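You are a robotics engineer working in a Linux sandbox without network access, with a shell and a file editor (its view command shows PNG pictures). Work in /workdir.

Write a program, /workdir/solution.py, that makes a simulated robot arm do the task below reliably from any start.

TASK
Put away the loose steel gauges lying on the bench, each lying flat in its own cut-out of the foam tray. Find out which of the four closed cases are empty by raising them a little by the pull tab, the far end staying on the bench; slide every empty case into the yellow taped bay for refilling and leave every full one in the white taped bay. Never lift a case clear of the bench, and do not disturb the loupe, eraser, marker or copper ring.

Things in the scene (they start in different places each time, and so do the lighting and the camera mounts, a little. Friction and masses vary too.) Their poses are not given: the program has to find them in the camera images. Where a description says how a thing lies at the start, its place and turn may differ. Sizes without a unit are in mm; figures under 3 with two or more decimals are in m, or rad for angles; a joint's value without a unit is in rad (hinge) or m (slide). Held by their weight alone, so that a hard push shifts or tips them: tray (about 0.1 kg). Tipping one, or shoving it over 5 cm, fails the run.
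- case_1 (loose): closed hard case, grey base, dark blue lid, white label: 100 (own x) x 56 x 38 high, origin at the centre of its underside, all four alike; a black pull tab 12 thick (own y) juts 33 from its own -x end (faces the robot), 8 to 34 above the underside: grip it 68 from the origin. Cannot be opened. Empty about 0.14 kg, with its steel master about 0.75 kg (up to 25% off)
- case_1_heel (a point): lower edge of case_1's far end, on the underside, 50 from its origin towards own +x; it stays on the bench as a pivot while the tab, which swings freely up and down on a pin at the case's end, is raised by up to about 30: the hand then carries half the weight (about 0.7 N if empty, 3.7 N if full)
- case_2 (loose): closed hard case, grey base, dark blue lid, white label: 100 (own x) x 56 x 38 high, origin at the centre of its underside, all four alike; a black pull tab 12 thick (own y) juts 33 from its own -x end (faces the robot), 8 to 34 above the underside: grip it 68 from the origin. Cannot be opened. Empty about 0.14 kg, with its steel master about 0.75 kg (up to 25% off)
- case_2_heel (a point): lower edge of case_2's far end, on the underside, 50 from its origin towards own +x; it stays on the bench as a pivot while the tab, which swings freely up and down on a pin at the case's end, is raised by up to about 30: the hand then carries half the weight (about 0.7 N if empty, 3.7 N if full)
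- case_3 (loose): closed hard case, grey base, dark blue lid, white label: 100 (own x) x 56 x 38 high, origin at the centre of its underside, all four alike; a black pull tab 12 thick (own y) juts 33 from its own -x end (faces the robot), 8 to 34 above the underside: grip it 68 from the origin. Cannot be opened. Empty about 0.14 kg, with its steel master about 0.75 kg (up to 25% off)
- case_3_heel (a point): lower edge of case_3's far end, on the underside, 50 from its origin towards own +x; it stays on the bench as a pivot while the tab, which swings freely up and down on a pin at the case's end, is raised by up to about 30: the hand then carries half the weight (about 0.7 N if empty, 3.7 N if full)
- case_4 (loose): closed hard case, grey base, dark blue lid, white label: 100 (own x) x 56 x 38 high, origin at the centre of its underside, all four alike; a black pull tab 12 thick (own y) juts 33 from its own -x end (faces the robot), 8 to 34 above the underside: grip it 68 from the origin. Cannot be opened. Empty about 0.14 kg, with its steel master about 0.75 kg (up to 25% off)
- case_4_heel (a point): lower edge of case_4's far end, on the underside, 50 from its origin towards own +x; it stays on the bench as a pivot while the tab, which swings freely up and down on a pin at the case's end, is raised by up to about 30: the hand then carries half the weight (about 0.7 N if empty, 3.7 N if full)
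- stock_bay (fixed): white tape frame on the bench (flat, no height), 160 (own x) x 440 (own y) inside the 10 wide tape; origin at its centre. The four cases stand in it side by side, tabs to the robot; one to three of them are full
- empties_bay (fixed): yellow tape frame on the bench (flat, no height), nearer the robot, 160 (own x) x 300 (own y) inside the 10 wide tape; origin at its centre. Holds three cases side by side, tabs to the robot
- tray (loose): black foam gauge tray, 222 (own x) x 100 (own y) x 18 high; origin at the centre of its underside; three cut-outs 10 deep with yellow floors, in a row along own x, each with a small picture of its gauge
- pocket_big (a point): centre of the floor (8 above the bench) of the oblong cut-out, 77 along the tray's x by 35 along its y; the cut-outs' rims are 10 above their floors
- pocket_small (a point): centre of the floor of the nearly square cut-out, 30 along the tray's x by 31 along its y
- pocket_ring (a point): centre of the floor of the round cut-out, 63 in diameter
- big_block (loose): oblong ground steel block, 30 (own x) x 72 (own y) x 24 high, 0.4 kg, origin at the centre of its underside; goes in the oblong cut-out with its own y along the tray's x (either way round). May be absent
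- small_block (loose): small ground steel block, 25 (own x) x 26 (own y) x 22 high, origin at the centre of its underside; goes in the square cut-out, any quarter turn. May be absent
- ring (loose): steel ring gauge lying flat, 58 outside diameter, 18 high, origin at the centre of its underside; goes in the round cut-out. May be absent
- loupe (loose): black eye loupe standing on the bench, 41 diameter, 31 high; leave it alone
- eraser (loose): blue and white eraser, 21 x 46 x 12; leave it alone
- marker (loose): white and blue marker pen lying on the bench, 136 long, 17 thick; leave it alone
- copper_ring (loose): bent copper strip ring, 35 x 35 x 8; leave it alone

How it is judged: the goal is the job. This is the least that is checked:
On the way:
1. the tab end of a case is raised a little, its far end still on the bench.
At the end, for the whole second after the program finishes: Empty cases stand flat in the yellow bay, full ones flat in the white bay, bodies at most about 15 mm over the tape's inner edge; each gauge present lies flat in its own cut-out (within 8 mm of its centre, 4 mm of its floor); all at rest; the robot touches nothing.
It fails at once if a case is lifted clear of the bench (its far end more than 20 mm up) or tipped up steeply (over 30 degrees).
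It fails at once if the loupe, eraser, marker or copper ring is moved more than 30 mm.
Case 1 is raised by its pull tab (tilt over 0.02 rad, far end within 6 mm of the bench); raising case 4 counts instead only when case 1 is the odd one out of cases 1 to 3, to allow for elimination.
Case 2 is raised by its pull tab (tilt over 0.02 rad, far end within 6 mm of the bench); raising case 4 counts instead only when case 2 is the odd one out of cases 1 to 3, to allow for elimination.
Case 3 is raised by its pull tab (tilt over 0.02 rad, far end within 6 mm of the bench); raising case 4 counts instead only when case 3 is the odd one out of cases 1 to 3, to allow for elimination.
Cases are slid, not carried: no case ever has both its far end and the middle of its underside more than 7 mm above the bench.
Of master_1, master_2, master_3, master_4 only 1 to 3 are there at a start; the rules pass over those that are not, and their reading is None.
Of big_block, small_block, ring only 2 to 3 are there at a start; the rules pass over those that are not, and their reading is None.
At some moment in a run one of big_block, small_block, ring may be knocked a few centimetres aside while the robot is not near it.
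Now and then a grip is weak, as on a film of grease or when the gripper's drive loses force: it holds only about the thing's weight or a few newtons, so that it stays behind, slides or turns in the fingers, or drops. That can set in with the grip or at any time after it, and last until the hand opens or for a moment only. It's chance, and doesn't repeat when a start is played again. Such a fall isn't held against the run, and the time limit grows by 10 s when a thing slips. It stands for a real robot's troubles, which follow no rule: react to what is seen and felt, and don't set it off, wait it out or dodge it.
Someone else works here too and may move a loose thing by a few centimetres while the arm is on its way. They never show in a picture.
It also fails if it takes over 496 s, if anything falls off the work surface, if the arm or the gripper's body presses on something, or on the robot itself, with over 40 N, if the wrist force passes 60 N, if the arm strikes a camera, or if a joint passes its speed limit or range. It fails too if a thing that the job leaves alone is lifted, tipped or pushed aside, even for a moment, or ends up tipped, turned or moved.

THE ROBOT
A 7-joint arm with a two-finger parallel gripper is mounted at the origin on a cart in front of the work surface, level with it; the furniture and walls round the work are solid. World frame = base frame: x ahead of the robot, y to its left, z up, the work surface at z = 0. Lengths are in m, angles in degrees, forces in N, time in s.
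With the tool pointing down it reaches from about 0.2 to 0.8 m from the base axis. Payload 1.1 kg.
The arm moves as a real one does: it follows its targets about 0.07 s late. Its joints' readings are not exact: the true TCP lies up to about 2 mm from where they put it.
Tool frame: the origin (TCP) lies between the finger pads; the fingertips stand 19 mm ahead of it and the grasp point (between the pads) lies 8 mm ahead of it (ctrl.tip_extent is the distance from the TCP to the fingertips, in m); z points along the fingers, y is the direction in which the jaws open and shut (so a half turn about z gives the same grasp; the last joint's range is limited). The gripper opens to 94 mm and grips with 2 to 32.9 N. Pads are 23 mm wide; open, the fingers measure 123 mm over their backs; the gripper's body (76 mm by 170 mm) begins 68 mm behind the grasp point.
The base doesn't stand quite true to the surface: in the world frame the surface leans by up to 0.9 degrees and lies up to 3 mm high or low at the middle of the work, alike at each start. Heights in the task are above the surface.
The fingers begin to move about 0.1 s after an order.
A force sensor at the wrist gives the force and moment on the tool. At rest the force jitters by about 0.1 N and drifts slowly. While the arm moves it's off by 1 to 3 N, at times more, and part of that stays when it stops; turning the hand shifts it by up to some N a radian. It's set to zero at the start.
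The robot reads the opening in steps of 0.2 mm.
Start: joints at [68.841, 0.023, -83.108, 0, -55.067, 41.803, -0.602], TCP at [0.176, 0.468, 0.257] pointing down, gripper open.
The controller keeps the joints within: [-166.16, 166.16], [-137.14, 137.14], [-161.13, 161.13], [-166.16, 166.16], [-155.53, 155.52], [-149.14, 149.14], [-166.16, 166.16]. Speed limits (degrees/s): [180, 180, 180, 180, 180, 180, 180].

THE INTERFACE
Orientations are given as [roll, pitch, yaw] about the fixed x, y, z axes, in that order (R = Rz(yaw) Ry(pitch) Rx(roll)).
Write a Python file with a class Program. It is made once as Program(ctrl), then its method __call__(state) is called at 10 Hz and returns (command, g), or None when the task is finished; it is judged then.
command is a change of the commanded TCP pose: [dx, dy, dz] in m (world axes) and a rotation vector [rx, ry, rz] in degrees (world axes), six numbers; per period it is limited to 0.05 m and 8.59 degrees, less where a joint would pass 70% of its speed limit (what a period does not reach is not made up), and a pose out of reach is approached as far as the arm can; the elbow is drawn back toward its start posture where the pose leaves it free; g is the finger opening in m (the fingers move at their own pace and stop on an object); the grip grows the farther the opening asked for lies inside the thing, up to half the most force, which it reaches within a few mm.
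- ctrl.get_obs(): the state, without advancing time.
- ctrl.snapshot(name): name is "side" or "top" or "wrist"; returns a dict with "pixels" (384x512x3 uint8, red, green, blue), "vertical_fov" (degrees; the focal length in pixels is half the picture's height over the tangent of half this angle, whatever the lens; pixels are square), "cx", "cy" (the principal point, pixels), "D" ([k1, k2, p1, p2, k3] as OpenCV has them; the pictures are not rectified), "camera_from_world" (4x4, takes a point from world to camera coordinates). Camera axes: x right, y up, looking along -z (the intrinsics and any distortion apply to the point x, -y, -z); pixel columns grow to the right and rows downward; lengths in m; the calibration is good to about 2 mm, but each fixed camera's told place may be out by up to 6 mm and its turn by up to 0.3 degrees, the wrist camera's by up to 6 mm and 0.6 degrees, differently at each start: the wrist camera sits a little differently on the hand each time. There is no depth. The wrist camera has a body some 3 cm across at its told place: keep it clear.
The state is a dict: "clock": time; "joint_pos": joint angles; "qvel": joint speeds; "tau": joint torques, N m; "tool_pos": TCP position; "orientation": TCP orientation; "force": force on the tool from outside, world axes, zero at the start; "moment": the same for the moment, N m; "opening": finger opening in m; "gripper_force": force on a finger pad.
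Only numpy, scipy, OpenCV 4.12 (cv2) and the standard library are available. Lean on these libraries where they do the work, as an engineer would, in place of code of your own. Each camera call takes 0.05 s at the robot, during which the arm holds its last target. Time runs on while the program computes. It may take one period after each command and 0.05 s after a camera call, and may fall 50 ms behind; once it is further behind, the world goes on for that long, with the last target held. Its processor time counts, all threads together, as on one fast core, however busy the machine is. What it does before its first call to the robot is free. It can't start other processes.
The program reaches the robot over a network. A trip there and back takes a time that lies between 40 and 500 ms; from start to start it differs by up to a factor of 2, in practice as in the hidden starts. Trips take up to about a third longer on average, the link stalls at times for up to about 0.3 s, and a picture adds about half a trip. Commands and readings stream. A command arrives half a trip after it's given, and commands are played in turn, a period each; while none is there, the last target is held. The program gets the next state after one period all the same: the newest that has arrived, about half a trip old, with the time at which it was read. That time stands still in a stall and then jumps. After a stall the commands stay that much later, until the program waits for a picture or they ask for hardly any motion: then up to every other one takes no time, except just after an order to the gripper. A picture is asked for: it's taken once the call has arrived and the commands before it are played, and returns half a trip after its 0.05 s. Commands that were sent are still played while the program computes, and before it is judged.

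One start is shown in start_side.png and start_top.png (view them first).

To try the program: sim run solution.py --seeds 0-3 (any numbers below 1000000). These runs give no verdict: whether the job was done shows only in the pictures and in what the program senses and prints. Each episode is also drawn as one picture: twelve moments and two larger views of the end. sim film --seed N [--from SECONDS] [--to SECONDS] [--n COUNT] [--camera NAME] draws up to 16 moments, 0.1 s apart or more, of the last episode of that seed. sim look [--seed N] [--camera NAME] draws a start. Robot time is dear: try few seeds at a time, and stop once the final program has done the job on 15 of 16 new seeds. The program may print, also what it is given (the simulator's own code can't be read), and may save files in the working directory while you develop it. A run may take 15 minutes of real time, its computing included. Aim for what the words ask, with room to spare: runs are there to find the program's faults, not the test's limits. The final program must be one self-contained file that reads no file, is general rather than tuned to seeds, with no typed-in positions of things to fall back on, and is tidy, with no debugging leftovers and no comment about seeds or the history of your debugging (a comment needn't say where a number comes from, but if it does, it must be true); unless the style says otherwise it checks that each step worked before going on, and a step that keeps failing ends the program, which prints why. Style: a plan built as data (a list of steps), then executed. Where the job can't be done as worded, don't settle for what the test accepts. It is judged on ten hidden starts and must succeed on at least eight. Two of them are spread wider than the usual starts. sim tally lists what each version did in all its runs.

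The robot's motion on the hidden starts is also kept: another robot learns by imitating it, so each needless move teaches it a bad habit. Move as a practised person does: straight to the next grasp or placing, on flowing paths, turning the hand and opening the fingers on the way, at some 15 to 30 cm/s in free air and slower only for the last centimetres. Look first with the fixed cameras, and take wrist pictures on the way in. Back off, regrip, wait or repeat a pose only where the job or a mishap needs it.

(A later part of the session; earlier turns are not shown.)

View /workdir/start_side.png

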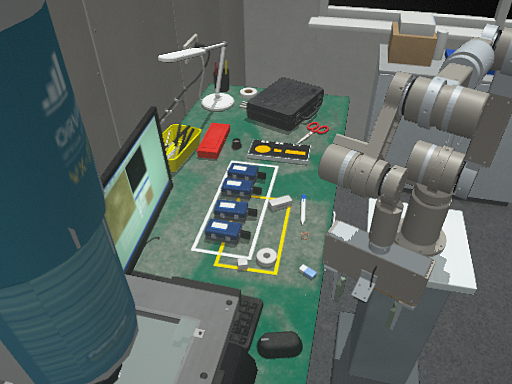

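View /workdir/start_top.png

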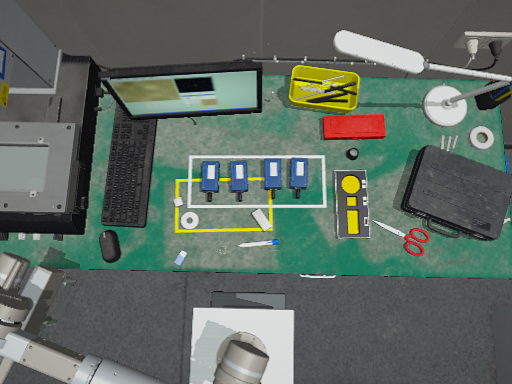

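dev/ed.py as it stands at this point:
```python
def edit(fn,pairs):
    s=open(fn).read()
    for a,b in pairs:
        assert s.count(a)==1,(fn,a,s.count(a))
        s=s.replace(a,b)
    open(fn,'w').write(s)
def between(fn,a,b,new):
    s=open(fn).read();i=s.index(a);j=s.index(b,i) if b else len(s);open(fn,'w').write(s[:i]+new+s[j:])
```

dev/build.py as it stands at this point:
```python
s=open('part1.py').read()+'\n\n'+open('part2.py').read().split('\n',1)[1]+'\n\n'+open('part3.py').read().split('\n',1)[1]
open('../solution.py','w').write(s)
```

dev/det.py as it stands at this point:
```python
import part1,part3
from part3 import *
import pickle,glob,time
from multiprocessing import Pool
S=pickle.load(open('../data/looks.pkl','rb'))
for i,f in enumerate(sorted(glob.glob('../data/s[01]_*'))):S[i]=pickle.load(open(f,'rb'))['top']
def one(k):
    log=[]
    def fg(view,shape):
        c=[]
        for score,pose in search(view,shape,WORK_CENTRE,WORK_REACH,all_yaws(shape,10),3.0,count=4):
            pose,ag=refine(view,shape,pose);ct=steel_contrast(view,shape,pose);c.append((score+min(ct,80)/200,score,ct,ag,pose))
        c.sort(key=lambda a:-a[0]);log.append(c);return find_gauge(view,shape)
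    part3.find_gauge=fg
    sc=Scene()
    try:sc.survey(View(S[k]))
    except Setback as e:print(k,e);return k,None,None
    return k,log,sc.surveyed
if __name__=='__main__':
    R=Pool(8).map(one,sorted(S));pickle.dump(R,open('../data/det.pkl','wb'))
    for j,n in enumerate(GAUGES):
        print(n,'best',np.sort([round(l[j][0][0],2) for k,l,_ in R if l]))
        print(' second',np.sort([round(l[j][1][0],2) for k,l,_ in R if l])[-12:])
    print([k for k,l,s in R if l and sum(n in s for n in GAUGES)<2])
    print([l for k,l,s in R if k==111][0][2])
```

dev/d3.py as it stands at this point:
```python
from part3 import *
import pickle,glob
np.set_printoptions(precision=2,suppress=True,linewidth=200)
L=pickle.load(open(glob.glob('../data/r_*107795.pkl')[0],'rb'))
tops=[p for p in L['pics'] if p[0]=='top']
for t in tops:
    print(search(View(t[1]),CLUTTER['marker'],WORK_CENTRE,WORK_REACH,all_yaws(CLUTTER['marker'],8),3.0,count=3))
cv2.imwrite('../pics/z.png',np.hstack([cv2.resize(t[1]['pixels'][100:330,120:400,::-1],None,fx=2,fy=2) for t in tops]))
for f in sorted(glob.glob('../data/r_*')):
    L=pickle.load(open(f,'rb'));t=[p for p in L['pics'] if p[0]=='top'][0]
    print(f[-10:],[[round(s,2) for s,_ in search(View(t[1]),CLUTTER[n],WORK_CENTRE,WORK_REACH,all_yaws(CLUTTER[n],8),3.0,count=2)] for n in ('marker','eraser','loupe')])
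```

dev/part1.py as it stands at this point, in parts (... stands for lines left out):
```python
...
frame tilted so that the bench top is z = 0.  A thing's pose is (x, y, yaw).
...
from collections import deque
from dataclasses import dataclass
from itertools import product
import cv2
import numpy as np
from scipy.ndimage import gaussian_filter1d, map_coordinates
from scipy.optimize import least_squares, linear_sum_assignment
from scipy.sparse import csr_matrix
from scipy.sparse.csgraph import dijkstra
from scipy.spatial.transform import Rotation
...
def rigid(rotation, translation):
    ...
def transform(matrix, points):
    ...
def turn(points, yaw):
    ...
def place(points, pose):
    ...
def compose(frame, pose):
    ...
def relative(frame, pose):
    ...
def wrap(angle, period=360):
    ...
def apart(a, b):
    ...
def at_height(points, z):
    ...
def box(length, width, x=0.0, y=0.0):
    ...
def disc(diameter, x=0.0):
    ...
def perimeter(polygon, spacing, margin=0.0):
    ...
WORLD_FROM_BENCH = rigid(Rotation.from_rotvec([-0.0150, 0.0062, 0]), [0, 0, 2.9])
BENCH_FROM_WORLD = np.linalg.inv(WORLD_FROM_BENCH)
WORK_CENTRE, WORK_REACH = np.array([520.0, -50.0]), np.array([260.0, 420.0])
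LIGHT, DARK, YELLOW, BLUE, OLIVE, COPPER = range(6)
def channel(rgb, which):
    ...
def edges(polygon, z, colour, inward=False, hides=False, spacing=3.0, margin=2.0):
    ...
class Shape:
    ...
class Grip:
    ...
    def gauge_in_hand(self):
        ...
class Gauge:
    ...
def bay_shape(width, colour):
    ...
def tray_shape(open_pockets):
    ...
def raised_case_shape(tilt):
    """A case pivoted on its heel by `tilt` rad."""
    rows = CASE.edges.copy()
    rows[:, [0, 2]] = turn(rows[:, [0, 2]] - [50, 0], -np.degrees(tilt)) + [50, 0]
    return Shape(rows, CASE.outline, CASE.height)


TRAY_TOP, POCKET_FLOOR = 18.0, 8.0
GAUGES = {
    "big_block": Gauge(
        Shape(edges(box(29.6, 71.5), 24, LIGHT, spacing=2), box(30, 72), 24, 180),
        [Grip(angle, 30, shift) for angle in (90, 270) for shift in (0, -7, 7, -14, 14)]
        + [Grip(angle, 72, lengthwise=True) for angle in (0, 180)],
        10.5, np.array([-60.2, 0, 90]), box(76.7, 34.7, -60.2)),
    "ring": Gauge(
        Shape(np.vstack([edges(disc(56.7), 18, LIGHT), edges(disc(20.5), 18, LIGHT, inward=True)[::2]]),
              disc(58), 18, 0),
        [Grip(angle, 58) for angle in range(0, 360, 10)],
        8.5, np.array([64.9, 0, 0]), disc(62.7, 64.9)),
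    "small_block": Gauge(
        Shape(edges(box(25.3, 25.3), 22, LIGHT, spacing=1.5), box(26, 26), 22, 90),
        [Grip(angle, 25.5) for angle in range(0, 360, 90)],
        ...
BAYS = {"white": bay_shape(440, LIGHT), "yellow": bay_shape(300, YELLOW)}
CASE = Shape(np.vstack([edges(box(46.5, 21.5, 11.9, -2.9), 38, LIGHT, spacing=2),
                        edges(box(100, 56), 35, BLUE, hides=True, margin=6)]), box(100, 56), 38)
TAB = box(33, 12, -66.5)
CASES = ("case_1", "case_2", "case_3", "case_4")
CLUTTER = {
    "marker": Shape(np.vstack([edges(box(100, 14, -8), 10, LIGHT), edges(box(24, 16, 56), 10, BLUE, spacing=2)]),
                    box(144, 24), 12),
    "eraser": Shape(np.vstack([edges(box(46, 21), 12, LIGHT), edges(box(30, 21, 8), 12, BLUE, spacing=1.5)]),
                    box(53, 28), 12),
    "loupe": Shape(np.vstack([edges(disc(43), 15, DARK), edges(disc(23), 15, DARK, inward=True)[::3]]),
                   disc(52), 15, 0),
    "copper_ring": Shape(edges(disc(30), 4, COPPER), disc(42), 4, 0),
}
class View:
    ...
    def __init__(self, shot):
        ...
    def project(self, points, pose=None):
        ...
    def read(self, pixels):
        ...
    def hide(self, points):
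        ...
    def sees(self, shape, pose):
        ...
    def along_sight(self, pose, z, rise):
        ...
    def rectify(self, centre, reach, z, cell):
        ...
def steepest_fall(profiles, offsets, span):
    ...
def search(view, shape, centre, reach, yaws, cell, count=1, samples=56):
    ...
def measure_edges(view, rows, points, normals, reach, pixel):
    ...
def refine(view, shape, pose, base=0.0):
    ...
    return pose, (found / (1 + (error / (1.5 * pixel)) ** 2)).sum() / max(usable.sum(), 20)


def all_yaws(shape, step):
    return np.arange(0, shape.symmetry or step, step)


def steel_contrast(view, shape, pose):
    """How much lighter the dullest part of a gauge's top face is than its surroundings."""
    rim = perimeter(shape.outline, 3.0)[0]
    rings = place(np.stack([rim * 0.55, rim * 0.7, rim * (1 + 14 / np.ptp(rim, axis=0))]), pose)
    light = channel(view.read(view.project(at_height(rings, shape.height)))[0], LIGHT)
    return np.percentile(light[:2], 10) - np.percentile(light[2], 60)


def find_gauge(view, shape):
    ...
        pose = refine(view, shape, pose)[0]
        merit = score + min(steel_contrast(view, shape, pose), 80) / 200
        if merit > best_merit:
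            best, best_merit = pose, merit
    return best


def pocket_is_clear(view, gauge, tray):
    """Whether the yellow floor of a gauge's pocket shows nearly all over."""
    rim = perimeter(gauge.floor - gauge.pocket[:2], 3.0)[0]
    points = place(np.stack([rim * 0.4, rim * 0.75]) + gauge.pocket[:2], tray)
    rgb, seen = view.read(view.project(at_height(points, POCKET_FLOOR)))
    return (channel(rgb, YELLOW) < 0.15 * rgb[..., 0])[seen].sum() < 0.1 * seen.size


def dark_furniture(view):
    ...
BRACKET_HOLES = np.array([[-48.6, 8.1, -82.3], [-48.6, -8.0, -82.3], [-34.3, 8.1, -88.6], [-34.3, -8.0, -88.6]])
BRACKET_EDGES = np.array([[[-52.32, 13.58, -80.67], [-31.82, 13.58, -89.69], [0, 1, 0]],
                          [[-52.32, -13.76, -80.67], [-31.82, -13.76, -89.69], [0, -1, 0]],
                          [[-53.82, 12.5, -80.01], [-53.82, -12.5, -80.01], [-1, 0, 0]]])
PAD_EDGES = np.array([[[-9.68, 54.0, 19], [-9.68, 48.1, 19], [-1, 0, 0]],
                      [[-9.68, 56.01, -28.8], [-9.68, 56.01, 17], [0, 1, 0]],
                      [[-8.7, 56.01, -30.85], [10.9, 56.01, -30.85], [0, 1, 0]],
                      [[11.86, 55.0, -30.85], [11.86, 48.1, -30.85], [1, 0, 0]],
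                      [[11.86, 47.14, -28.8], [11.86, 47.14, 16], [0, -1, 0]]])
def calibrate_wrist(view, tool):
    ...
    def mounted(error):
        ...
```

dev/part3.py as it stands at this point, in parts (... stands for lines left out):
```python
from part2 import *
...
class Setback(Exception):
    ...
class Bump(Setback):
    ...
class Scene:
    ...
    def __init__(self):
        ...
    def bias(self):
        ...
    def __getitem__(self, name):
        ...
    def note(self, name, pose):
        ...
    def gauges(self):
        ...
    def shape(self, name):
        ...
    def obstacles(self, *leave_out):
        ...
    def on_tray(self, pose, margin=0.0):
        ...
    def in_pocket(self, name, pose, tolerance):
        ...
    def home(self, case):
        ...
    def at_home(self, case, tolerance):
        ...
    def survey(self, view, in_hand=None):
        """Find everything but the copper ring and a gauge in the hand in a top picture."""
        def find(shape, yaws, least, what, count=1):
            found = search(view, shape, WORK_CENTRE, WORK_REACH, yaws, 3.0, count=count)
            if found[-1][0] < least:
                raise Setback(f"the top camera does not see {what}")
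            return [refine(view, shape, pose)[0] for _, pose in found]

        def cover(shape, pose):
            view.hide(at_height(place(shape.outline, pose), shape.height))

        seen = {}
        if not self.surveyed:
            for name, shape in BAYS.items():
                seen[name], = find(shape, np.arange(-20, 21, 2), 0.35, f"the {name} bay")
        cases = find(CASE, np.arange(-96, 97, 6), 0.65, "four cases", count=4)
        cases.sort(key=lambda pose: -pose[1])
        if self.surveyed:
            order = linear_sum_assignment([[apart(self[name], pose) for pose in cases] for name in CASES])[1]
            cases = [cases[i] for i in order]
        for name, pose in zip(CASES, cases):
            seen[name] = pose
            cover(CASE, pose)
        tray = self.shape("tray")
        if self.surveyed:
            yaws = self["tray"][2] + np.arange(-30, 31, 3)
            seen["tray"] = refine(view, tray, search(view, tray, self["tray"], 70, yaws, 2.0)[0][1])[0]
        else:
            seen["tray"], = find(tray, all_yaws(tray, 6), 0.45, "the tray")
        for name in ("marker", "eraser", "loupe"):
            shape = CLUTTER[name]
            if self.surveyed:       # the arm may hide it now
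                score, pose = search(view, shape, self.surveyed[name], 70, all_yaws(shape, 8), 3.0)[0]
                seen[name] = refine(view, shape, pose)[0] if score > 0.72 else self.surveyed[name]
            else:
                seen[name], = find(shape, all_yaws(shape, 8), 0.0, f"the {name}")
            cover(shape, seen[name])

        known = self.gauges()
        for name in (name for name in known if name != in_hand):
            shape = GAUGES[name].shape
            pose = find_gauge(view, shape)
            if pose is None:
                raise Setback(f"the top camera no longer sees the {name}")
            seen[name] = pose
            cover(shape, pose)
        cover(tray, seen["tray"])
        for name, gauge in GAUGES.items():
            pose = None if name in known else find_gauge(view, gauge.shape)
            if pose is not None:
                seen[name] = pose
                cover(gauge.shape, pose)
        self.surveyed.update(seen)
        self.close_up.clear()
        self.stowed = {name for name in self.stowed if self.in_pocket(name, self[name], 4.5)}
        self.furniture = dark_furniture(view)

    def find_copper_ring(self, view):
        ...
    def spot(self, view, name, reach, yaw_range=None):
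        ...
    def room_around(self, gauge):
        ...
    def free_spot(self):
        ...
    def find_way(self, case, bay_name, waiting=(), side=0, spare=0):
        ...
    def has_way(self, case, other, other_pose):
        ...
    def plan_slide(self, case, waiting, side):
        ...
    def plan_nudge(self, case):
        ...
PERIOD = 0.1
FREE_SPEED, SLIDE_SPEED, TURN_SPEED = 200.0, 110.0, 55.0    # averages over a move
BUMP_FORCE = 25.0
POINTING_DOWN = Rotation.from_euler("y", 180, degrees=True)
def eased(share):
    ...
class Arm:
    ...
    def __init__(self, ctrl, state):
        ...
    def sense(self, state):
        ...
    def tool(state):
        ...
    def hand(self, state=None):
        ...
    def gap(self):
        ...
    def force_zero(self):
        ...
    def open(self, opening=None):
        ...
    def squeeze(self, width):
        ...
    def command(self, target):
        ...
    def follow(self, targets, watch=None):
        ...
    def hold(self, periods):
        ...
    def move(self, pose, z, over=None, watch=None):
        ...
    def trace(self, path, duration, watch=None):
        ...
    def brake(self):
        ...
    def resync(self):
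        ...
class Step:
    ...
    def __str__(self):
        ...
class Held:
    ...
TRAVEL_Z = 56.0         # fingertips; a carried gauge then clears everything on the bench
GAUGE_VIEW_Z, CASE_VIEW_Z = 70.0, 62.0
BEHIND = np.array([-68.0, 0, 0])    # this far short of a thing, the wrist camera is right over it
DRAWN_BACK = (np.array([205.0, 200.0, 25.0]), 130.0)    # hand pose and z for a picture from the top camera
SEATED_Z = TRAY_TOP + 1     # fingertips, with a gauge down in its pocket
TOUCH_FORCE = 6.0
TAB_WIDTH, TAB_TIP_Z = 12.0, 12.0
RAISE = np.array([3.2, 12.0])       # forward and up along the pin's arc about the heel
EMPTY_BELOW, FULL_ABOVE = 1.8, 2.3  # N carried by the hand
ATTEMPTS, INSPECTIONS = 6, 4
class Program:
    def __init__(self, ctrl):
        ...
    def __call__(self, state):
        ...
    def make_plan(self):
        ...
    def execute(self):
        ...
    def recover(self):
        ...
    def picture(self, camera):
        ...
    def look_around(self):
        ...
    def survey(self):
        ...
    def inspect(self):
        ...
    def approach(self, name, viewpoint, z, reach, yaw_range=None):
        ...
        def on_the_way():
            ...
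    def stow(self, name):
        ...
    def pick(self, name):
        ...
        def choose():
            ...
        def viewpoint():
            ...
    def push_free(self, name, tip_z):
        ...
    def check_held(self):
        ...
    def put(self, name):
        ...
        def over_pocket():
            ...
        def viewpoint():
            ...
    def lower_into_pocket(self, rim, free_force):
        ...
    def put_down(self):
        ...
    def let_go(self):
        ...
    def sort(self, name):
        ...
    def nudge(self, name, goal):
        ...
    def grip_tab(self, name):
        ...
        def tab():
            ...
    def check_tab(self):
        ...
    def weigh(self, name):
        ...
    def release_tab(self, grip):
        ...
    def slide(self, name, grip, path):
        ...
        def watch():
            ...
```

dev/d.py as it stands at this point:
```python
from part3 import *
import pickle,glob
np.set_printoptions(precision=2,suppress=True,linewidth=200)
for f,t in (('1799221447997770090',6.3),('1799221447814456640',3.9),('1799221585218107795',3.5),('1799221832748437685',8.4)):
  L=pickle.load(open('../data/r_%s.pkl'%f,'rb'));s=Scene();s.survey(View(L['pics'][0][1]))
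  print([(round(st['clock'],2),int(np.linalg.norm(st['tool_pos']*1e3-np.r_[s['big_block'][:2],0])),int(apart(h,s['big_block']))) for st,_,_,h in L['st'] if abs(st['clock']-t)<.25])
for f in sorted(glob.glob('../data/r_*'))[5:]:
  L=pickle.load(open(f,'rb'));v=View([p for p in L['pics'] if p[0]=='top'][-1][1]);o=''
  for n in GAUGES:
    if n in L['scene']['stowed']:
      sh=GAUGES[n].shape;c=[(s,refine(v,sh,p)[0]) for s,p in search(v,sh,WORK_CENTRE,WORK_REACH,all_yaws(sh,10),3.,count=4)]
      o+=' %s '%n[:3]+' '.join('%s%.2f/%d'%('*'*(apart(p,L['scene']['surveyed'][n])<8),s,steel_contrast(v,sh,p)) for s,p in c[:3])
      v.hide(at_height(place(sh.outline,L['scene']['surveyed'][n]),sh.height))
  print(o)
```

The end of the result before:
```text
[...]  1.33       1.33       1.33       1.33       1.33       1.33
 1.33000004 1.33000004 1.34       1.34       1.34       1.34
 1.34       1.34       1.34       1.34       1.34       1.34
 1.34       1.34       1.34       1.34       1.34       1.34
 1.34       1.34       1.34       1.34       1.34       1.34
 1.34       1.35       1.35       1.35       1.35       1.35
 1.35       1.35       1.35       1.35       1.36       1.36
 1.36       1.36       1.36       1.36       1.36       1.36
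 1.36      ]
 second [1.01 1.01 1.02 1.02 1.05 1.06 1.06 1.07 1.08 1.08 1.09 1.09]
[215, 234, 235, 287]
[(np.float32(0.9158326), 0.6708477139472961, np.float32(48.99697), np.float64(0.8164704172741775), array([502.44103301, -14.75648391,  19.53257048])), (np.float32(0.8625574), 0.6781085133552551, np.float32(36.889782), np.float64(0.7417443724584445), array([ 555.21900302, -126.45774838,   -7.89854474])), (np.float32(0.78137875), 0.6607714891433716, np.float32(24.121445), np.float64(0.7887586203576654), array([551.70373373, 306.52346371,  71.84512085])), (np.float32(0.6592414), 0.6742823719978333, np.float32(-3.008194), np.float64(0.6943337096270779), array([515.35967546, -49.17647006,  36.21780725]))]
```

```bash
cd /workdir/dev; cat > crops.py <<'EOF'
from det import *
R=pickle.load(open('../data/det.pkl','rb'));T=[]
for k,l,s in R:
    v=View(S[k])
    for j,n in enumerate(GAUGES):
        for r,c in enumerate(l[j][:2]):
            if (0.84 if r==0 else 1.03)<c[0]<1.2:
                v.rgb=S[k]['pixels'].astype(np.float32)
                g,rgb,_=v.rectify(c[4][:2],70,22,1.0);im=np.ascontiguousarray(rgb[::-1,::-1,::-1]).astype(np.uint8)
                o=place(GAUGES[n].shape.outline*1.0,c[4])-c[4][:2]
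                for p in o[::max(1,len(o)//8)]:cv2.circle(im,(int(70-p[1]),int(70-p[0])),1,(0,0,255),-1)
                cv2.putText(im,'%d %s%d %.2f'%(k,n[0],r,c[0]),(1,11),0,.42,(0,255,255));cv2.putText(im,'%.2f %d %.2f'%c[1:4],(1,137),0,.42,(0,255,255));T.append(im)
while len(T)%11:T.append(T[0]*0)
cv2.imwrite('../pics/z.png',np.vstack([np.hstack(T[i:i+11]) for i in range(0,len(T),11)]))
EOF
OMP_NUM_THREADS=1 python3 crops.py
```

View /workdir/pics/z.png

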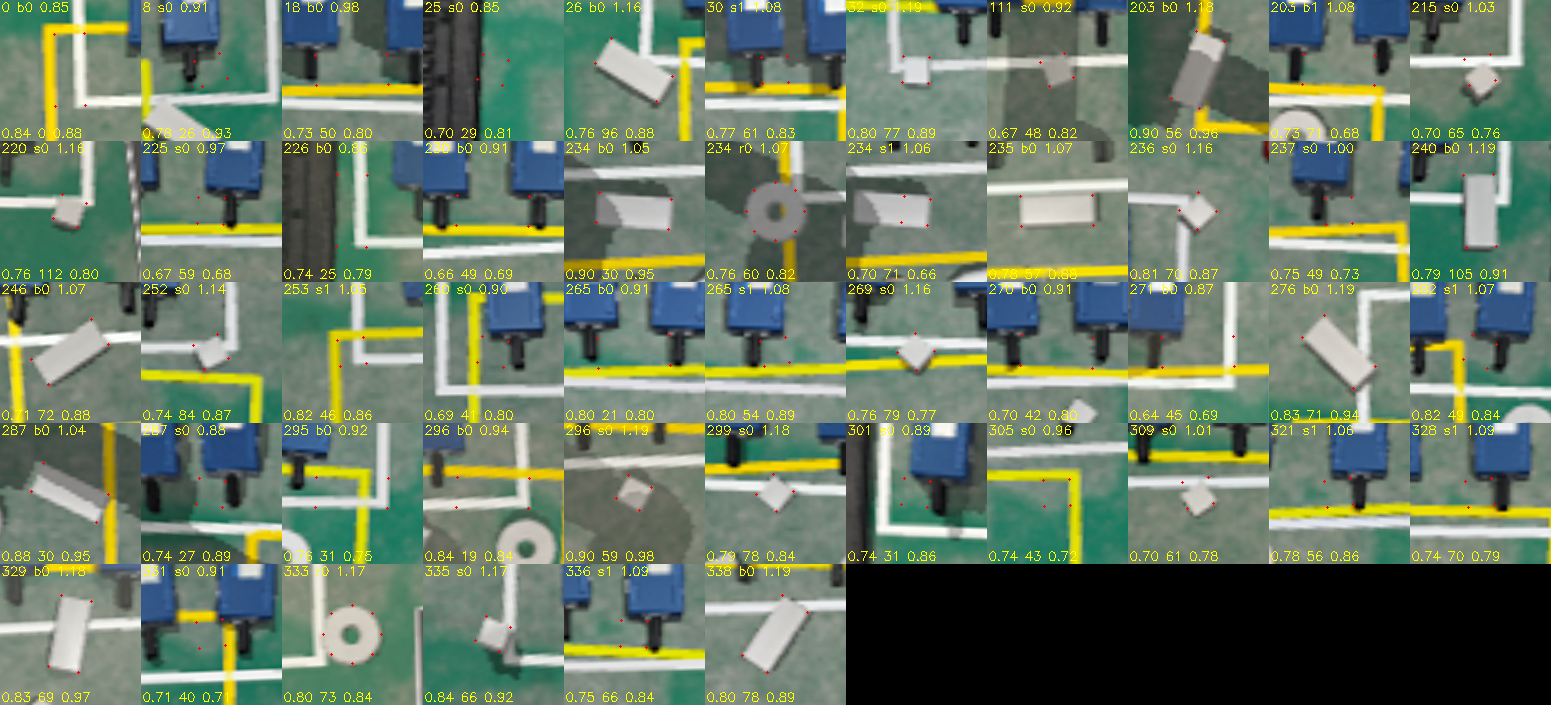

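```bash
cd /workdir/dev; cat > feat.py <<'EOF'
from det import *
import det
R={k:(l,s) for k,l,s in pickle.load(open('../data/det.pkl','rb'))}
MISS={111:'s',215:'s',234:'br',235:'b',246:'b',287:'b',309:'s'}
truth={}
for k,(l,s) in R.items():
    truth[k]={n:l[j][0][4] for j,n in enumerate(GAUGES) if n in s or n[0] in MISS.get(k,'')}
pickle.dump(truth,open('../data/truth.pkl','wb'))
def one(k):
    out=[];names=list(GAUGES);sc=Scene();sc.survey(View(S[k]));wb=sc.surveyed['white']
    def fg(view,shape):
        n=names.pop(0)
        tape=view.read(view.project(at_height(place(perimeter(box(170,450),8)[0],wb),0.))[None])[0][0]
        white=np.median(tape/tape.sum(1,keepdims=True),axis=0)
        for score,pose in search(view,shape,WORK_CENTRE,WORK_REACH,all_yaws(shape,10),3.0,count=8):
            pose,ag=refine(view,shape,pose);ct=steel_contrast(view,shape,pose)
            rim=perimeter(shape.outline,3.0)[0]
            rgb=view.read(view.project(at_height(place(np.stack([rim*.55,rim*.7]),pose),shape.height)))[0].reshape(-1,3)
            c=rgb/white;c/=c.mean(1,keepdims=True)
            gr=c[:,1]-c[:,0];sat=np.ptp(c,axis=1)
            t=n in truth[k] and apart(pose,truth[k][n])<8
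            out.append((k,n,t,score,ag,ct,np.median(gr),np.percentile(gr,85),np.percentile(sat,85),np.percentile(rgb[:,1],15)/np.median(view.rgb[...,1]),*pose))
        return truth[k].get(n)
    part3.find_gauge=fg;Scene().survey(View(S[k]));part3.find_gauge=find_gauge
    return out
if __name__=='__main__':
    F=sum(Pool(8).map(one,sorted(S)),[]);pickle.dump(F,open('../data/feat.pkl','wb'))
    np.set_printoptions(precision=3,suppress=True,linewidth=200)
    for n in GAUGES:
        T=np.array([f[3:10] for f in F if f[1]==n and f[2]]);N=np.array([(f[0],)+f[3:] for f in F if f[1]==n and not f[2]])
        print(n,len(T),'score ag ct grmed gr85 sat85 bright');print(np.percentile(T,[0,2,50,98,100],axis=0))
        N=N[(N[:,6]<T[:,5].max()+.04)&(N[:,1]>.55)];print(len(N));print(N[np.argsort(-N[:,1]-N[:,3]/200)][:14])
EOF
OMP_NUM_THREADS=1 OPENBLAS_NUM_THREADS=1 python3 feat.py
```

```text
big_block 144 score ag ct grmed gr85 sat85 bright
[[  0.706   0.874  30.391  -0.052  -0.05    0.004   1.116]
 [  0.789   0.884  57.533  -0.043  -0.038   0.007   1.552]
 [  0.93    0.985  84.577  -0.013  -0.011   0.022   2.113]
 [  0.958   0.997 154.522   0.009   0.013   0.104   2.472]
 [  0.968   0.998 168.085   0.013   0.015   0.126   2.51 ]]
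384
[[ 203.       0.727    0.684   71.349    0.12     0.163    0.163    1.12   580.022  -63.587   -1.396]
 [ 307.       0.789    0.844   43.445    0.065    0.108    0.149    1.118  548.091 -112.72     0.49 ]
 [ 237.       0.708    0.736   58.172    0.092    0.114    0.126    1.251  584.721 -106.706    2.335]
 [ 255.       0.655    0.647   66.617    0.007    0.051    0.051    2.217  527.729 -109.232   85.671]
 [ 301.       0.669    0.816   54.441    0.106    0.149    0.149    1.379  576.279   61.569   -1.732]
 [ 211.       0.662    0.755   54.533   -0.011   -0.008    0.013    1.565  509.869  139.014  132.193]
 [ 316.       0.73     0.787   35.795    0.035    0.12     0.12     1.104  524.581  140.32    90.478]
 [ 269.       0.638    0.622   51.805    0.104    0.131    0.131    1.407  666.918 -126.16    86.61 ]
 [ 260.       0.849    0.842    5.522    0.07     0.125    0.125    1.428  498.946  149.373   90.207]
 [ 271.       0.641    0.691   45.766    0.074    0.094    0.124    1.236  581.24   -93.412    0.512]
 [ 214.       0.726    0.9     27.818    0.096    0.12     0.12     1.462  671.6    296.839   89.535]
 [ 212.       0.67     0.75    37.153    0.117    0.144    0.144    1.31   584.006 -130.027    2.461]
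 [ 203.       0.666    0.706   37.72     0.096    0.129    0.129    1.073  296.363  -26.565  154.76 ]
 [ 287.       0.614    0.663   46.568    0.082    0.108    0.122    1.036  413.691   78.515    0.692]]
ring 138 score ag ct grmed gr85 sat85 bright
[[  0.763   0.817  60.885  -0.062  -0.061   0.002   1.154]
 [  0.848   0.912  74.582  -0.031  -0.029   0.002   1.652]
 [  0.965   0.984  97.584  -0.012  -0.01    0.018   2.245]
 [  0.981   0.996 164.434   0.001   0.002   0.077   2.562]
 [  0.982   0.997 168.652   0.013   0.014   0.093   2.583]]
13
[[  22.       0.598    0.618   24.518    0.064    0.119    0.119    1.273  552.962 -164.13     0.   ]
 [ 316.       0.613    0.671   18.73     0.031    0.101    0.106    1.116  516.74   134.663    0.   ]
 [ 223.       0.653    0.688    8.601    0.062    0.118    0.118    1.232  505.926  226.392    0.   ]
 [  26.       0.618    0.613    4.314    0.097    0.129    0.129    1.389  426.535  124.345    0.   ]
 [ 258.       0.58     0.571   10.28     0.096    0.121    0.121    1.097  522.171  134.675    0.   ]
 [ 228.       0.616    0.637    2.12     0.055    0.103    0.121    1.409  509.261  165.911    0.   ]
 [ 245.       0.562    0.615    8.253    0.045    0.088    0.119    1.44   504.756  219.392    0.   ]
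 [ 300.       0.587    0.622    1.795    0.054    0.103    0.12     1.312  505.368  210.884    0.   ]
 [  11.       0.594    0.636   -1.559    0.088    0.127    0.127    1.126  515.617  -40.172    0.   ]
 [ 207.       0.582    0.644   -1.573    0.097    0.131    0.131    1.313  514.032   60.748    0.   ]
 [ 244.       0.55     0.635   -0.799    0.07     0.104    0.124    1.4    531.109  -11.953    0.   ]
 [ 285.       0.555    0.587  -28.358    0.042    0.119    0.119    1.112  655.23   201.732    0.   ]
 [ 331.       0.553    0.656  -60.809    0.095    0.121    0.125    0.751  522.032  104.819    0.   ]]
small_block 143 score ag ct grmed gr85 sat85 bright
[[  0.671   0.756  48.997  -0.062  -0.053   0.003   1.235]
 [  0.733   0.797  64.704  -0.047  -0.038   0.009   1.569]
 [  0.926   0.984  79.947  -0.013  -0.009   0.023   2.086]
 [  0.957   0.997 149.659   0.006   0.01    0.123   2.414]
 [  0.96    0.999 159.143   0.012   0.016   0.131   2.447]]
537
[[ 328.       0.712    0.71    76.479    0.066    0.096    0.123    1.289  586.848  -91.488   88.813]
 [  30.       0.77     0.825   61.813    0.104    0.146    0.149    1.3    566.208  -70.778    4.236]
 [ 321.       0.717    0.685   68.306    0.074    0.103    0.132    1.385  580.154  -91.574   87.757]
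 [ 230.       0.706    0.661   63.453    0.076    0.116    0.119    1.357  586.297  -66.844    6.837]
 [ 230.       0.686    0.707   65.781    0.128    0.152    0.154    1.375  587.872   48.941   -1.492]
 [ 237.       0.754    0.733   49.971    0.086    0.098    0.107    1.24   583.385  -83.62    93.653]
 [ 256.       0.736    0.752   52.358    0.14     0.149    0.15     1.202  589.28    38.591   83.44 ]
 [   1.       0.671    0.663   51.318    0.113    0.139    0.142    1.167  517.     169.801    3.18 ]
 [  18.       0.67     0.687   47.364    0.087    0.099    0.107    1.092  588.337  -69.476    2.607]
 [ 260.       0.694    0.798   41.243    0.144    0.163    0.166    1.353  506.322  108.45    80.196]
 [ 292.       0.67     0.672   44.307    0.063    0.082    0.157    1.438  582.461 -104.115    0.219]
 [ 212.       0.74     0.834   29.456    0.12     0.162    0.163    1.323  578.366   -1.9      0.698]
 [ 334.       0.758    0.875   25.465    0.131    0.16     0.16     1.476  603.711  130.334   86.246]
 [ 204.       0.741    0.828   27.444    0.033    0.09     0.09     1.365  562.935 -196.96    49.196]]
```

```bash
cd /workdir/dev; cat > f2.py <<'EOF'
from part3 import *
import pickle
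np.set_printoptions(precision=3,suppress=True,linewidth=200)
F=pickle.load(open('../data/feat.pkl','rb'));truth=pickle.load(open('../data/truth.pkl','rb'))
for n in GAUGES:
    print(n,'k score ag ct grmed gr85 sat85 bright')
    T=np.array([(f[0],)+f[3:] for f in F if f[1]==n and f[2]]);print(T[np.argsort(T[:,1])][:5])
    N=np.array([(f[0],)+f[3:] for f in F if f[1]==n and not f[2] and f[7]<.06 and f[3]>.45])
    for r in N[np.argsort(-N[:,1])][:22] if len(N) else []:print(' F',r,[m for m,p in truth[int(r[0])].items() if apart(p,r[8:])<35])
EOF
python3 f2.py
```

```text
big_block k score ag ct grmed gr85 sat85 bright
[[ 246.       0.706    0.878   72.918   -0.01    -0.008    0.017    2.076  478.031   81.931   34.197]
 [  26.       0.76     0.884   96.443   -0.01    -0.008    0.032    2.129  534.73   205.503  148.121]
 [ 235.       0.777    0.884   57.747   -0.014   -0.013    0.018    1.936  456.127   37.965    0.595]
 [ 240.       0.791    0.907  105.16    -0.012   -0.009    0.014    2.171  510.444 -201.415   92.23 ]
 [ 338.       0.795    0.895   78.182   -0.013   -0.011    0.033    2.067  483.984   22.416   56.038]]
 F [315.      0.705   0.627   1.078   0.032   0.06    0.132   1.466 586.21  -95.001  -1.897] []
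 F [211.      0.662   0.755  54.533  -0.011  -0.008   0.013   1.565 509.869 139.014 132.193] ['big_block']
 F [ 255.       0.655    0.647   66.617    0.007    0.051    0.051    2.217  527.729 -109.232   85.671] ['big_block']
 F [275.      0.616   0.724 -34.523   0.006   0.033   0.521   1.894 487.325 152.902  93.505] ['small_block']
 F [ 27.      0.615   0.575 -96.43   -0.      0.003   1.336   1.785 540.358 154.059   0.862] ['small_block']
 F [  18.       0.594    0.55  -109.271   -0.026    0.011    1.503    1.449  558.778  -92.478   -2.267] []
 F [245.      0.59    0.647  10.461  -0.028   0.023   0.075   1.759 473.909 -58.364 137.689] ['big_block']
 F [ 226.       0.586    0.508    0.293    0.001    0.023    0.116    1.366  644.18  -139.792   89.654] []
 F [280.      0.585   0.687 -15.188  -0.028  -0.017   0.092   1.544 440.137 -92.615 117.854] ['big_block']
 F [  7.      0.576   0.56    0.077   0.032   0.055   0.174   1.613 414.189  56.876  -1.302] ['small_block']
 F [300.      0.57    0.501   2.075  -0.02    0.053   0.088   1.35  422.454  81.115  26.924] ['big_block']
 F [ 256.       0.565    0.517  -64.86    -0.001    0.047    1.066    1.277  555.632 -101.       0.608] []
 F [286.      0.555   0.596 -10.539  -0.01    0.003   0.031   0.6   597.304 323.019  84.861] []
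ring k score ag ct grmed gr85 sat85 bright
[[ 234.       0.763    0.817   60.885   -0.017   -0.013    0.021    1.154  464.979  192.532    0.   ]
 [ 333.       0.801    0.836   73.691   -0.015   -0.012    0.024    1.845  528.201 -179.791    0.   ]
 [ 242.       0.832    0.915   97.851   -0.01    -0.006    0.033    2.581  482.028  -23.609    0.   ]
 [ 206.       0.853    0.917   78.291   -0.012   -0.011    0.018    2.048  508.943  208.318    0.   ]
 [ 338.       0.865    0.925   97.69    -0.012   -0.01     0.033    2.207  473.246  186.942    0.   ]]
 F [ 292.       0.535    0.527    4.675    0.031    0.059    0.14     1.494  659.412 -205.155    0.   ] []
 F [317.      0.482   0.581   0.174   0.034   0.059   0.142   1.558 729.808 225.23    0.   ] []
 F [ 322.       0.46     0.49     0.328    0.027    0.06     0.152    1.522  674.95  -216.596    0.   ] []
 F [317.      0.454   0.455  -2.419   0.016   0.058   0.16    1.51  531.946  44.877   0.   ] ['small_block']
 F [320.      0.452   0.447   0.812   0.019   0.052   0.167   1.512 433.03   52.591   0.   ] ['small_block']
 F [302.      0.451   0.514  -1.43    0.034   0.056   0.166   1.737 728.72  169.778   0.   ] []
small_block k score ag ct grmed gr85 sat85 bright
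[[ 111.       0.671    0.816   48.997   -0.016   -0.014    0.028    1.261  502.441  -14.756   19.533]
 [ 215.       0.699    0.756   65.306   -0.013    0.007    0.037    2.136  578.379 -180.489   10.502]
 [ 309.       0.701    0.777   61.542   -0.025   -0.01     0.068    2.115  521.825  111.195   11.347]
 [ 252.       0.739    0.874   84.597   -0.008   -0.006    0.023    2.26   580.552 -134.883   25.764]
 [ 269.       0.757    0.767   79.712   -0.008   -0.007    0.025    2.105  572.967   86.342   47.825]]
 F [ 213.       0.76     0.868   32.012    0.03     0.059    0.234    1.842  545.642 -131.514   73.813] []
 F [309.      0.734   0.802 -19.729   0.007   0.038   0.356   1.531 538.973 -52.322  74.482] []
 F [325.      0.728   0.808   6.856   0.009   0.058   0.187   1.455 498.064 153.583  39.77 ] []
 F [ 328.       0.715    0.801   -6.605    0.009    0.057    0.248    1.603  552.845 -135.923   56.712] []
 F [ 241.       0.705    0.732    9.733    0.016    0.029    0.065    1.451  660.552 -187.758   24.613] []
 F [301.      0.705   0.794  11.23    0.012   0.053   0.053   1.684 742.457 292.842  39.417] []
 F [335.      0.704   0.768 -55.022   0.009   0.056   0.62    1.387 574.724 -55.844  34.287] []
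 F [323.      0.701   0.723   5.423   0.016   0.055   0.168   1.565 514.863 149.669  53.669] []
 F [ 230.       0.7      0.779   16.942    0.017    0.057    0.061    1.551  727.778 -234.284   42.895] []
 F [ 234.       0.683    0.713    7.731    0.025    0.055    0.056    1.192  656.758 -159.314   49.067] []
 F [287.      0.676   0.777   2.661   0.008   0.051   0.051   1.122 736.061 302.323  45.856] []
 F [ 271.       0.67     0.78     9.499    0.026    0.056    0.06     1.439  686.88  -125.503   31.242] []
 F [ 276.       0.669    0.803    7.612    0.013    0.057    0.097    1.436  695.59  -314.894   45.998] []
 F [292.      0.666   0.724 -28.894   0.009   0.05    0.558   1.57  503.993 130.615  46.209] []
 F [209.      0.665   0.769  13.579   0.016   0.052   0.052   1.65  682.493 167.989  47.741] []
 F [  7.      0.664   0.655   8.195   0.02    0.054   0.183   1.612 509.095 116.883  55.873] []
 F [320.      0.664   0.675   3.039   0.011   0.043   0.159   1.563 700.737 301.336  68.36 ] []
 F [328.      0.663   0.767  11.934   0.01    0.053   0.071   1.512 711.854 299.751  80.081] []
 F [ 27.      0.661   0.774 -30.128   0.02    0.059   0.363   1.577 536.782 -46.881  50.033] []
 F [241.      0.661   0.735  -5.961   0.01    0.057   0.38    1.369 517.01  159.729  39.875] []
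 F [313.      0.66    0.751 -61.313   0.003   0.038   0.557   1.817 527.498 135.948  48.579] []
 F [256.      0.654   0.762  18.583   0.013   0.042   0.042   1.473 719.565 264.587  49.107] []
```

```bash
cd /workdir/dev; cat > fix10.py <<'EOF'
from ed import edit
s=open('part1.py').read()
a=s.index('def steel_contrast');b=s.index('def pocket_is_clear')
s=s[:a]+'''def tape_white(view, white_bay):
    """The colour that white has in a picture, taken from the white bay's tape."""
    tape = place(perimeter(box(170, 450), 8.0)[0], white_bay)
    rgb = view.read(view.project(at_height(tape, 0.0))[None])[0][0] + 1
    return np.median(rgb / rgb.sum(axis=1, keepdims=True), axis=0)


def steeliness(view, shape, pose, white):
    """Up to 0.4 for a top face that is lighter than its surroundings, less any tint of the green bench."""
    rim = perimeter(shape.outline, 3.0)[0]
    rings = place(np.stack([rim * 0.55, rim * 0.7, rim * (1 + 14 / np.ptp(rim, axis=0))]), pose)
    rgb = view.read(view.project(at_height(rings, shape.height)))[0]
    light, face = channel(rgb, LIGHT), (rgb[:2] + 1) / white
    contrast = np.percentile(light[:2], 10) - np.percentile(light[2], 60)
    green = np.percentile((face[..., 1] - face[..., 0]) / face.mean(axis=2), 85)
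    return min(contrast, 80) / 200 - 5 * max(green - 0.015, 0)


def find_gauge(view, shape, white):
    """The pose of a gauge in a top picture, or None."""
    best, best_merit = None, 0.82
    for score, pose in search(view, shape, WORK_CENTRE, WORK_REACH, all_yaws(shape, 10), 3.0, count=10):
        pose = refine(view, shape, pose)[0]
        merit = score + steeliness(view, shape, pose, white)
        if merit > best_merit:
            best, best_merit = pose, merit
    return best


'''+s[b:]
s=s.replace("[Grip(angle, 25.5) for angle in range(0, 360, 90)]","[Grip(angle, 25.5, shift) for angle in range(0, 360, 90) for shift in (0, -4, 4, -8, 8)]")
open('part1.py','w').write(s)
edit('part3.py',[
("        known = self.gauges()\n","        known, white = self.gauges(), tape_white(view, {**self.surveyed, **seen}[\"white\"])\n"),
("pose = find_gauge(view, shape)","pose = find_gauge(view, shape, white)"),
("find_gauge(view, gauge.shape)","find_gauge(view, gauge.shape, white)"),
])
EOF
python3 fix10.py; python3 build.py
cat > det2.py <<'EOF'
from det import *
truth=pickle.load(open('../data/truth.pkl','rb'))
def run(sh,sc):
    log=[]
    def fg(view,shape,white):
        c=[]
        for score,pose in search(view,shape,WORK_CENTRE,WORK_REACH,all_yaws(shape,10),3.0,count=10):
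            pose=refine(view,shape,pose)[0];c.append((round(float(score+steeliness(view,shape,pose,white)),2),pose.round()))
        c.sort(key=lambda a:-a[0]);log.append(([n for n in GAUGES if GAUGES[n].shape is shape][0],c));return find_gauge(view,shape,white)
    part3.find_gauge=fg;sc.survey(View(sh));return dict(log)
def one(k):
    sc=Scene();l=run(S[k],sc);T=[];N=[]
    for n,c in l.items():
        for m,p in c:
            near=n in truth[k] and apart(p,truth[k][n])<25
            if not near:N.append((m,k,n,p))
        if n in truth[k]:T.append((c[0][0],k,n,round(apart(c[0][1],truth[k][n]),1)))
    return T,N,(k,sc.surveyed,sc.furniture)
if __name__=='__main__':
    R=Pool(8).map(one,sorted(S));pickle.dump([r[2] for r in R],open('../data/lay2.pkl','wb'))
    T=sum((r[0] for r in R),[]);print(sorted(T)[:8],max(t[3] for t in T));print(sorted(sum((r[1] for r in R),[]),key=lambda a:-a[0])[:8])
    for f in sorted(glob.glob('../data/r_*')):
        L=pickle.load(open(f,'rb'));tops=[p for p in L['pics'] if p[0]=='top']
        sc=Scene();run(tops[0][1],sc);g=sc.gauges();sc.stowed=set(g);l=run(tops[-1][1],sc)
        print(f[-10:],[(n[0],n in g,c[0][0],c[1][0],tuple(c[n in g][1][:2].astype(int).tolist())) for n,c in l.items()])
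EOF
OMP_NUM_THREADS=1 OPENBLAS_NUM_THREADS=1 python3 det2.py; cat mc2.py
```

```text
[(0.92, 111, 'small_block', 0.5), (1.01, 309, 'small_block', 0.3), (1.03, 215, 'small_block', 0.6), (1.04, 287, 'big_block', 0.3), (1.05, 234, 'big_block', 0.4), (1.07, 234, 'ring', 0.5), (1.07, 235, 'big_block', 0.1), (1.07, 246, 'big_block', 0.1)] 0.7
[(0.81, 255, 'big_block', array([ 528., -109.,   86.])), (0.7, 213, 'small_block', array([ 546., -132.,   74.])), (0.69, 328, 'small_block', array([587., -91.,  89.])), (0.68, 241, 'small_block', array([ 661., -188.,   25.])), (0.62, 256, 'small_block', array([720., 265.,  49.])), (0.62, 321, 'small_block', array([580., -92.,  88.])), (0.62, 333, 'big_block', array([ 534., -156.,   91.])), (0.6, 245, 'big_block', array([474., -58., 138.]))]
008083.pkl [('b', True, 1.35, 0.76, (293, 165)), ('r', True, 1.37, 0.4, (303, 169)), ('s', True, 1.33, 0.82, (279, 180))]
095131.pkl [('r', True, 1.38, 0.25, (304, -323)), ('s', True, 1.34, 0.75, (262, 199)), ('b', False, 0.78, 0.29, (279, 177))]
090113.pkl [('b', True, 1.31, 0.6, (418, -220)), ('r', True, 1.37, -0.17, (504, -326)), ('s', False, 0.41, 0.35, (501, 212))]
324584.pkl [('b', True, 1.35, 0.97, (277, 176)), ('s', True, 1.35, 0.8, (264, 196)), ('r', False, 0.42, 0.11, (290, 179))]
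132428.pkl [('b', True, 1.33, 0.87, (285, 168)), ('r', True, 1.37, 0.47, (503, -346)), ('s', True, 1.34, 0.72, (503, -368))]
456640.pkl [('b', True, 1.35, 0.79, (269, 160)), ('r', True, 1.38, 0.36, (261, 168)), ('s', True, 1.35, 0.86, (271, 179))]
770090.pkl [('b', True, 1.37, 0.85, (296, 174)), ('r', True, 1.38, 0.53, (304, 176)), ('s', False, 0.87, 0.77, (280, 190))]
967192.pkl [('b', True, 1.34, 0.96, (282, 168)), ('s', True, 1.35, 0.83, (266, 186)), ('r', False, -0.11, -0.13, (745, 207))]
787797.pkl [('b', True, 1.34, 0.98, (299, 173)), ('r', True, 1.37, 0.46, (306, 171)), ('s', True, 1.34, 0.83, (281, 190))]
958573.pkl [('b', True, 1.35, 0.9, (293, 182)), ('r', True, 1.38, 0.39, (272, 186)), ('s', True, 1.34, 0.8, (276, 198))]
107795.pkl [('b', True, 1.34, 0.93, (300, 167)), ('r', True, 1.38, 0.3, (528, -38)), ('s', True, 1.34, 0.83, (530, -341))]
836354.pkl [('r', True, 1.38, -0.04, (511, -462)), ('s', True, 1.35, 0.74, (273, 201)), ('b', False, 0.99, 0.17, (290, 183))]
437685.pkl [('b', True, 1.35, 0.89, (306, 170)), ('s', True, 1.33, 0.81, (292, 181)), ('r', False, 0.38, -0.07, (318, 173))]
418122.pkl [('b', True, 1.35, 0.92, (282, 174)), ('s', True, 1.34, 0.89, (412, -302)), ('r', False, 0.41, -0.06, (294, 176))]
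518342.pkl [('b', True, 1.37, 0.84, (291, 172)), ('r', True, 1.38, 0.15, (520, 67)), ('s', True, 1.34, 0.7, (276, 190))]
948562.pkl [('b', True, 1.34, 0.78, (501, -343)), ('r', True, 1.38, 0.34, (262, 167)), ('s', True, 1.3, 0.89, (271, 180))]
019948.pkl [('b', True, 1.36, 0.96, (276, 175)), ('s', True, 1.35, 0.84, (261, 194)), ('r', False, 0.41, 0.17, (288, 177))]
676648.pkl [('b', True, 1.35, 0.97, (279, 176)), ('s', True, 1.35, 0.84, (264, 186)), ('r', False, 0.41, 0.16, (290, 179))]
267616.pkl [('b', True, 1.34, 0.78, (269, 160)), ('r', True, 1.38, 0.39, (261, 169)), ('s', True, 1.35, 0.85, (271, 180))]
627574.pkl [('r', True, 1.38, 0.44, (466, -356)), ('s', True, 1.34, 0.81, (470, -377)), ('b', False, 0.82, 0.34, (281, 148))]
from part3 import *
import pickle,glob,copy,time
from multiprocessing import Pool
F=sorted(glob.glob('../data/s[01]_*'))
def job(k):
    d=pickle.load(open(F[k%len(F)],'rb'));s=Scene();s.survey(View(d['top']));rng=np.random.default_rng(k)
    if 'side' in d:s.find_copper_ring(View(d['side']))
    else:s.surveyed['copper_ring']=np.array([rng.uniform(335,405),rng.uniform(60,130),0])
    for g in s.gauges():del s.surveyed[g]
    if k>=len(F):
        sh=np.r_[rng.uniform(-15,15),rng.uniform(-35,35),0]
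        for n in CASES+('white',):s.surveyed[n]=s.surveyed[n]+sh
    ac={n:relative(s['yellow'],s[n])[1] for n in CASES};side=1 if max(ac.values())+min(ac.values())>0 else -1
    order=sorted(CASES,key=lambda n:side*ac[n]);res=[]
    def rec(i,s,code):
        if i==4:res.append((k,code,True));return
        ne=code.count('E');n=order[i]
        if not(i==3 and ne==0):t=copy.deepcopy(s);t.full[n]=True;rec(i+1,t,code+'F')
        if ne<3:
            t=copy.deepcopy(s);t.full[n]=False;p=t.plan_slide(n,order[i+1:],side);c='E'
            if p is None:
                t0=time.process_time();g=t.plan_nudge(n);c='E(%.1f)'%(time.process_time()-t0)
                if g is None:res.append((k,code+c,False,t,n));return
                t.close_up[g[0]]=g[1];p=t.plan_slide(n,order[i+1:],side)
            t.close_up[n]=p[-1];rec(i+1,t,code+c)
    rec(0,s,'');return res
if __name__=='__main__':
    R=[r for o in Pool(4).map(job,range(2*len(F))) for r in o]
    print(len(R),'fail',[r[:2] for r in R if not r[2]],'\nnudged',[r[:2] for r in R if r[2] and '(' in r[1]])
    I=[]
    for r in R:
        if r[2]:continue
        s=r[3];im=np.full((380,500,3),255,'u1');c=s['yellow'];f=lambda P:np.round(np.c_[250-(P[:,1]-c[1])*.75,240-(P[:,0]-c[0])*.75]).astype('i4')
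        for b,col in(('yellow',(0,200,255)),('white',(150,150,150))):cv2.polylines(im,[f(place(BAYS[b].outline,s[b]))],True,col,2)
        for o in s.obstacles(r[4]):cv2.polylines(im,[f(o)],True,(200,0,0),2)
        cv2.fillPoly(im,[f(o) for o in case_outlines(s[r[4]])],(0,0,200));cv2.putText(im,str(r[:2]),(5,20),0,.6,(0,0,0));I.append(im)
    if I:I+=[I[0]*0]*(-len(I)%4);cv2.imwrite('../pics/z.png',np.vstack([np.hstack(I[i:i+4]) for i in range(0,len(I),4)]))
```

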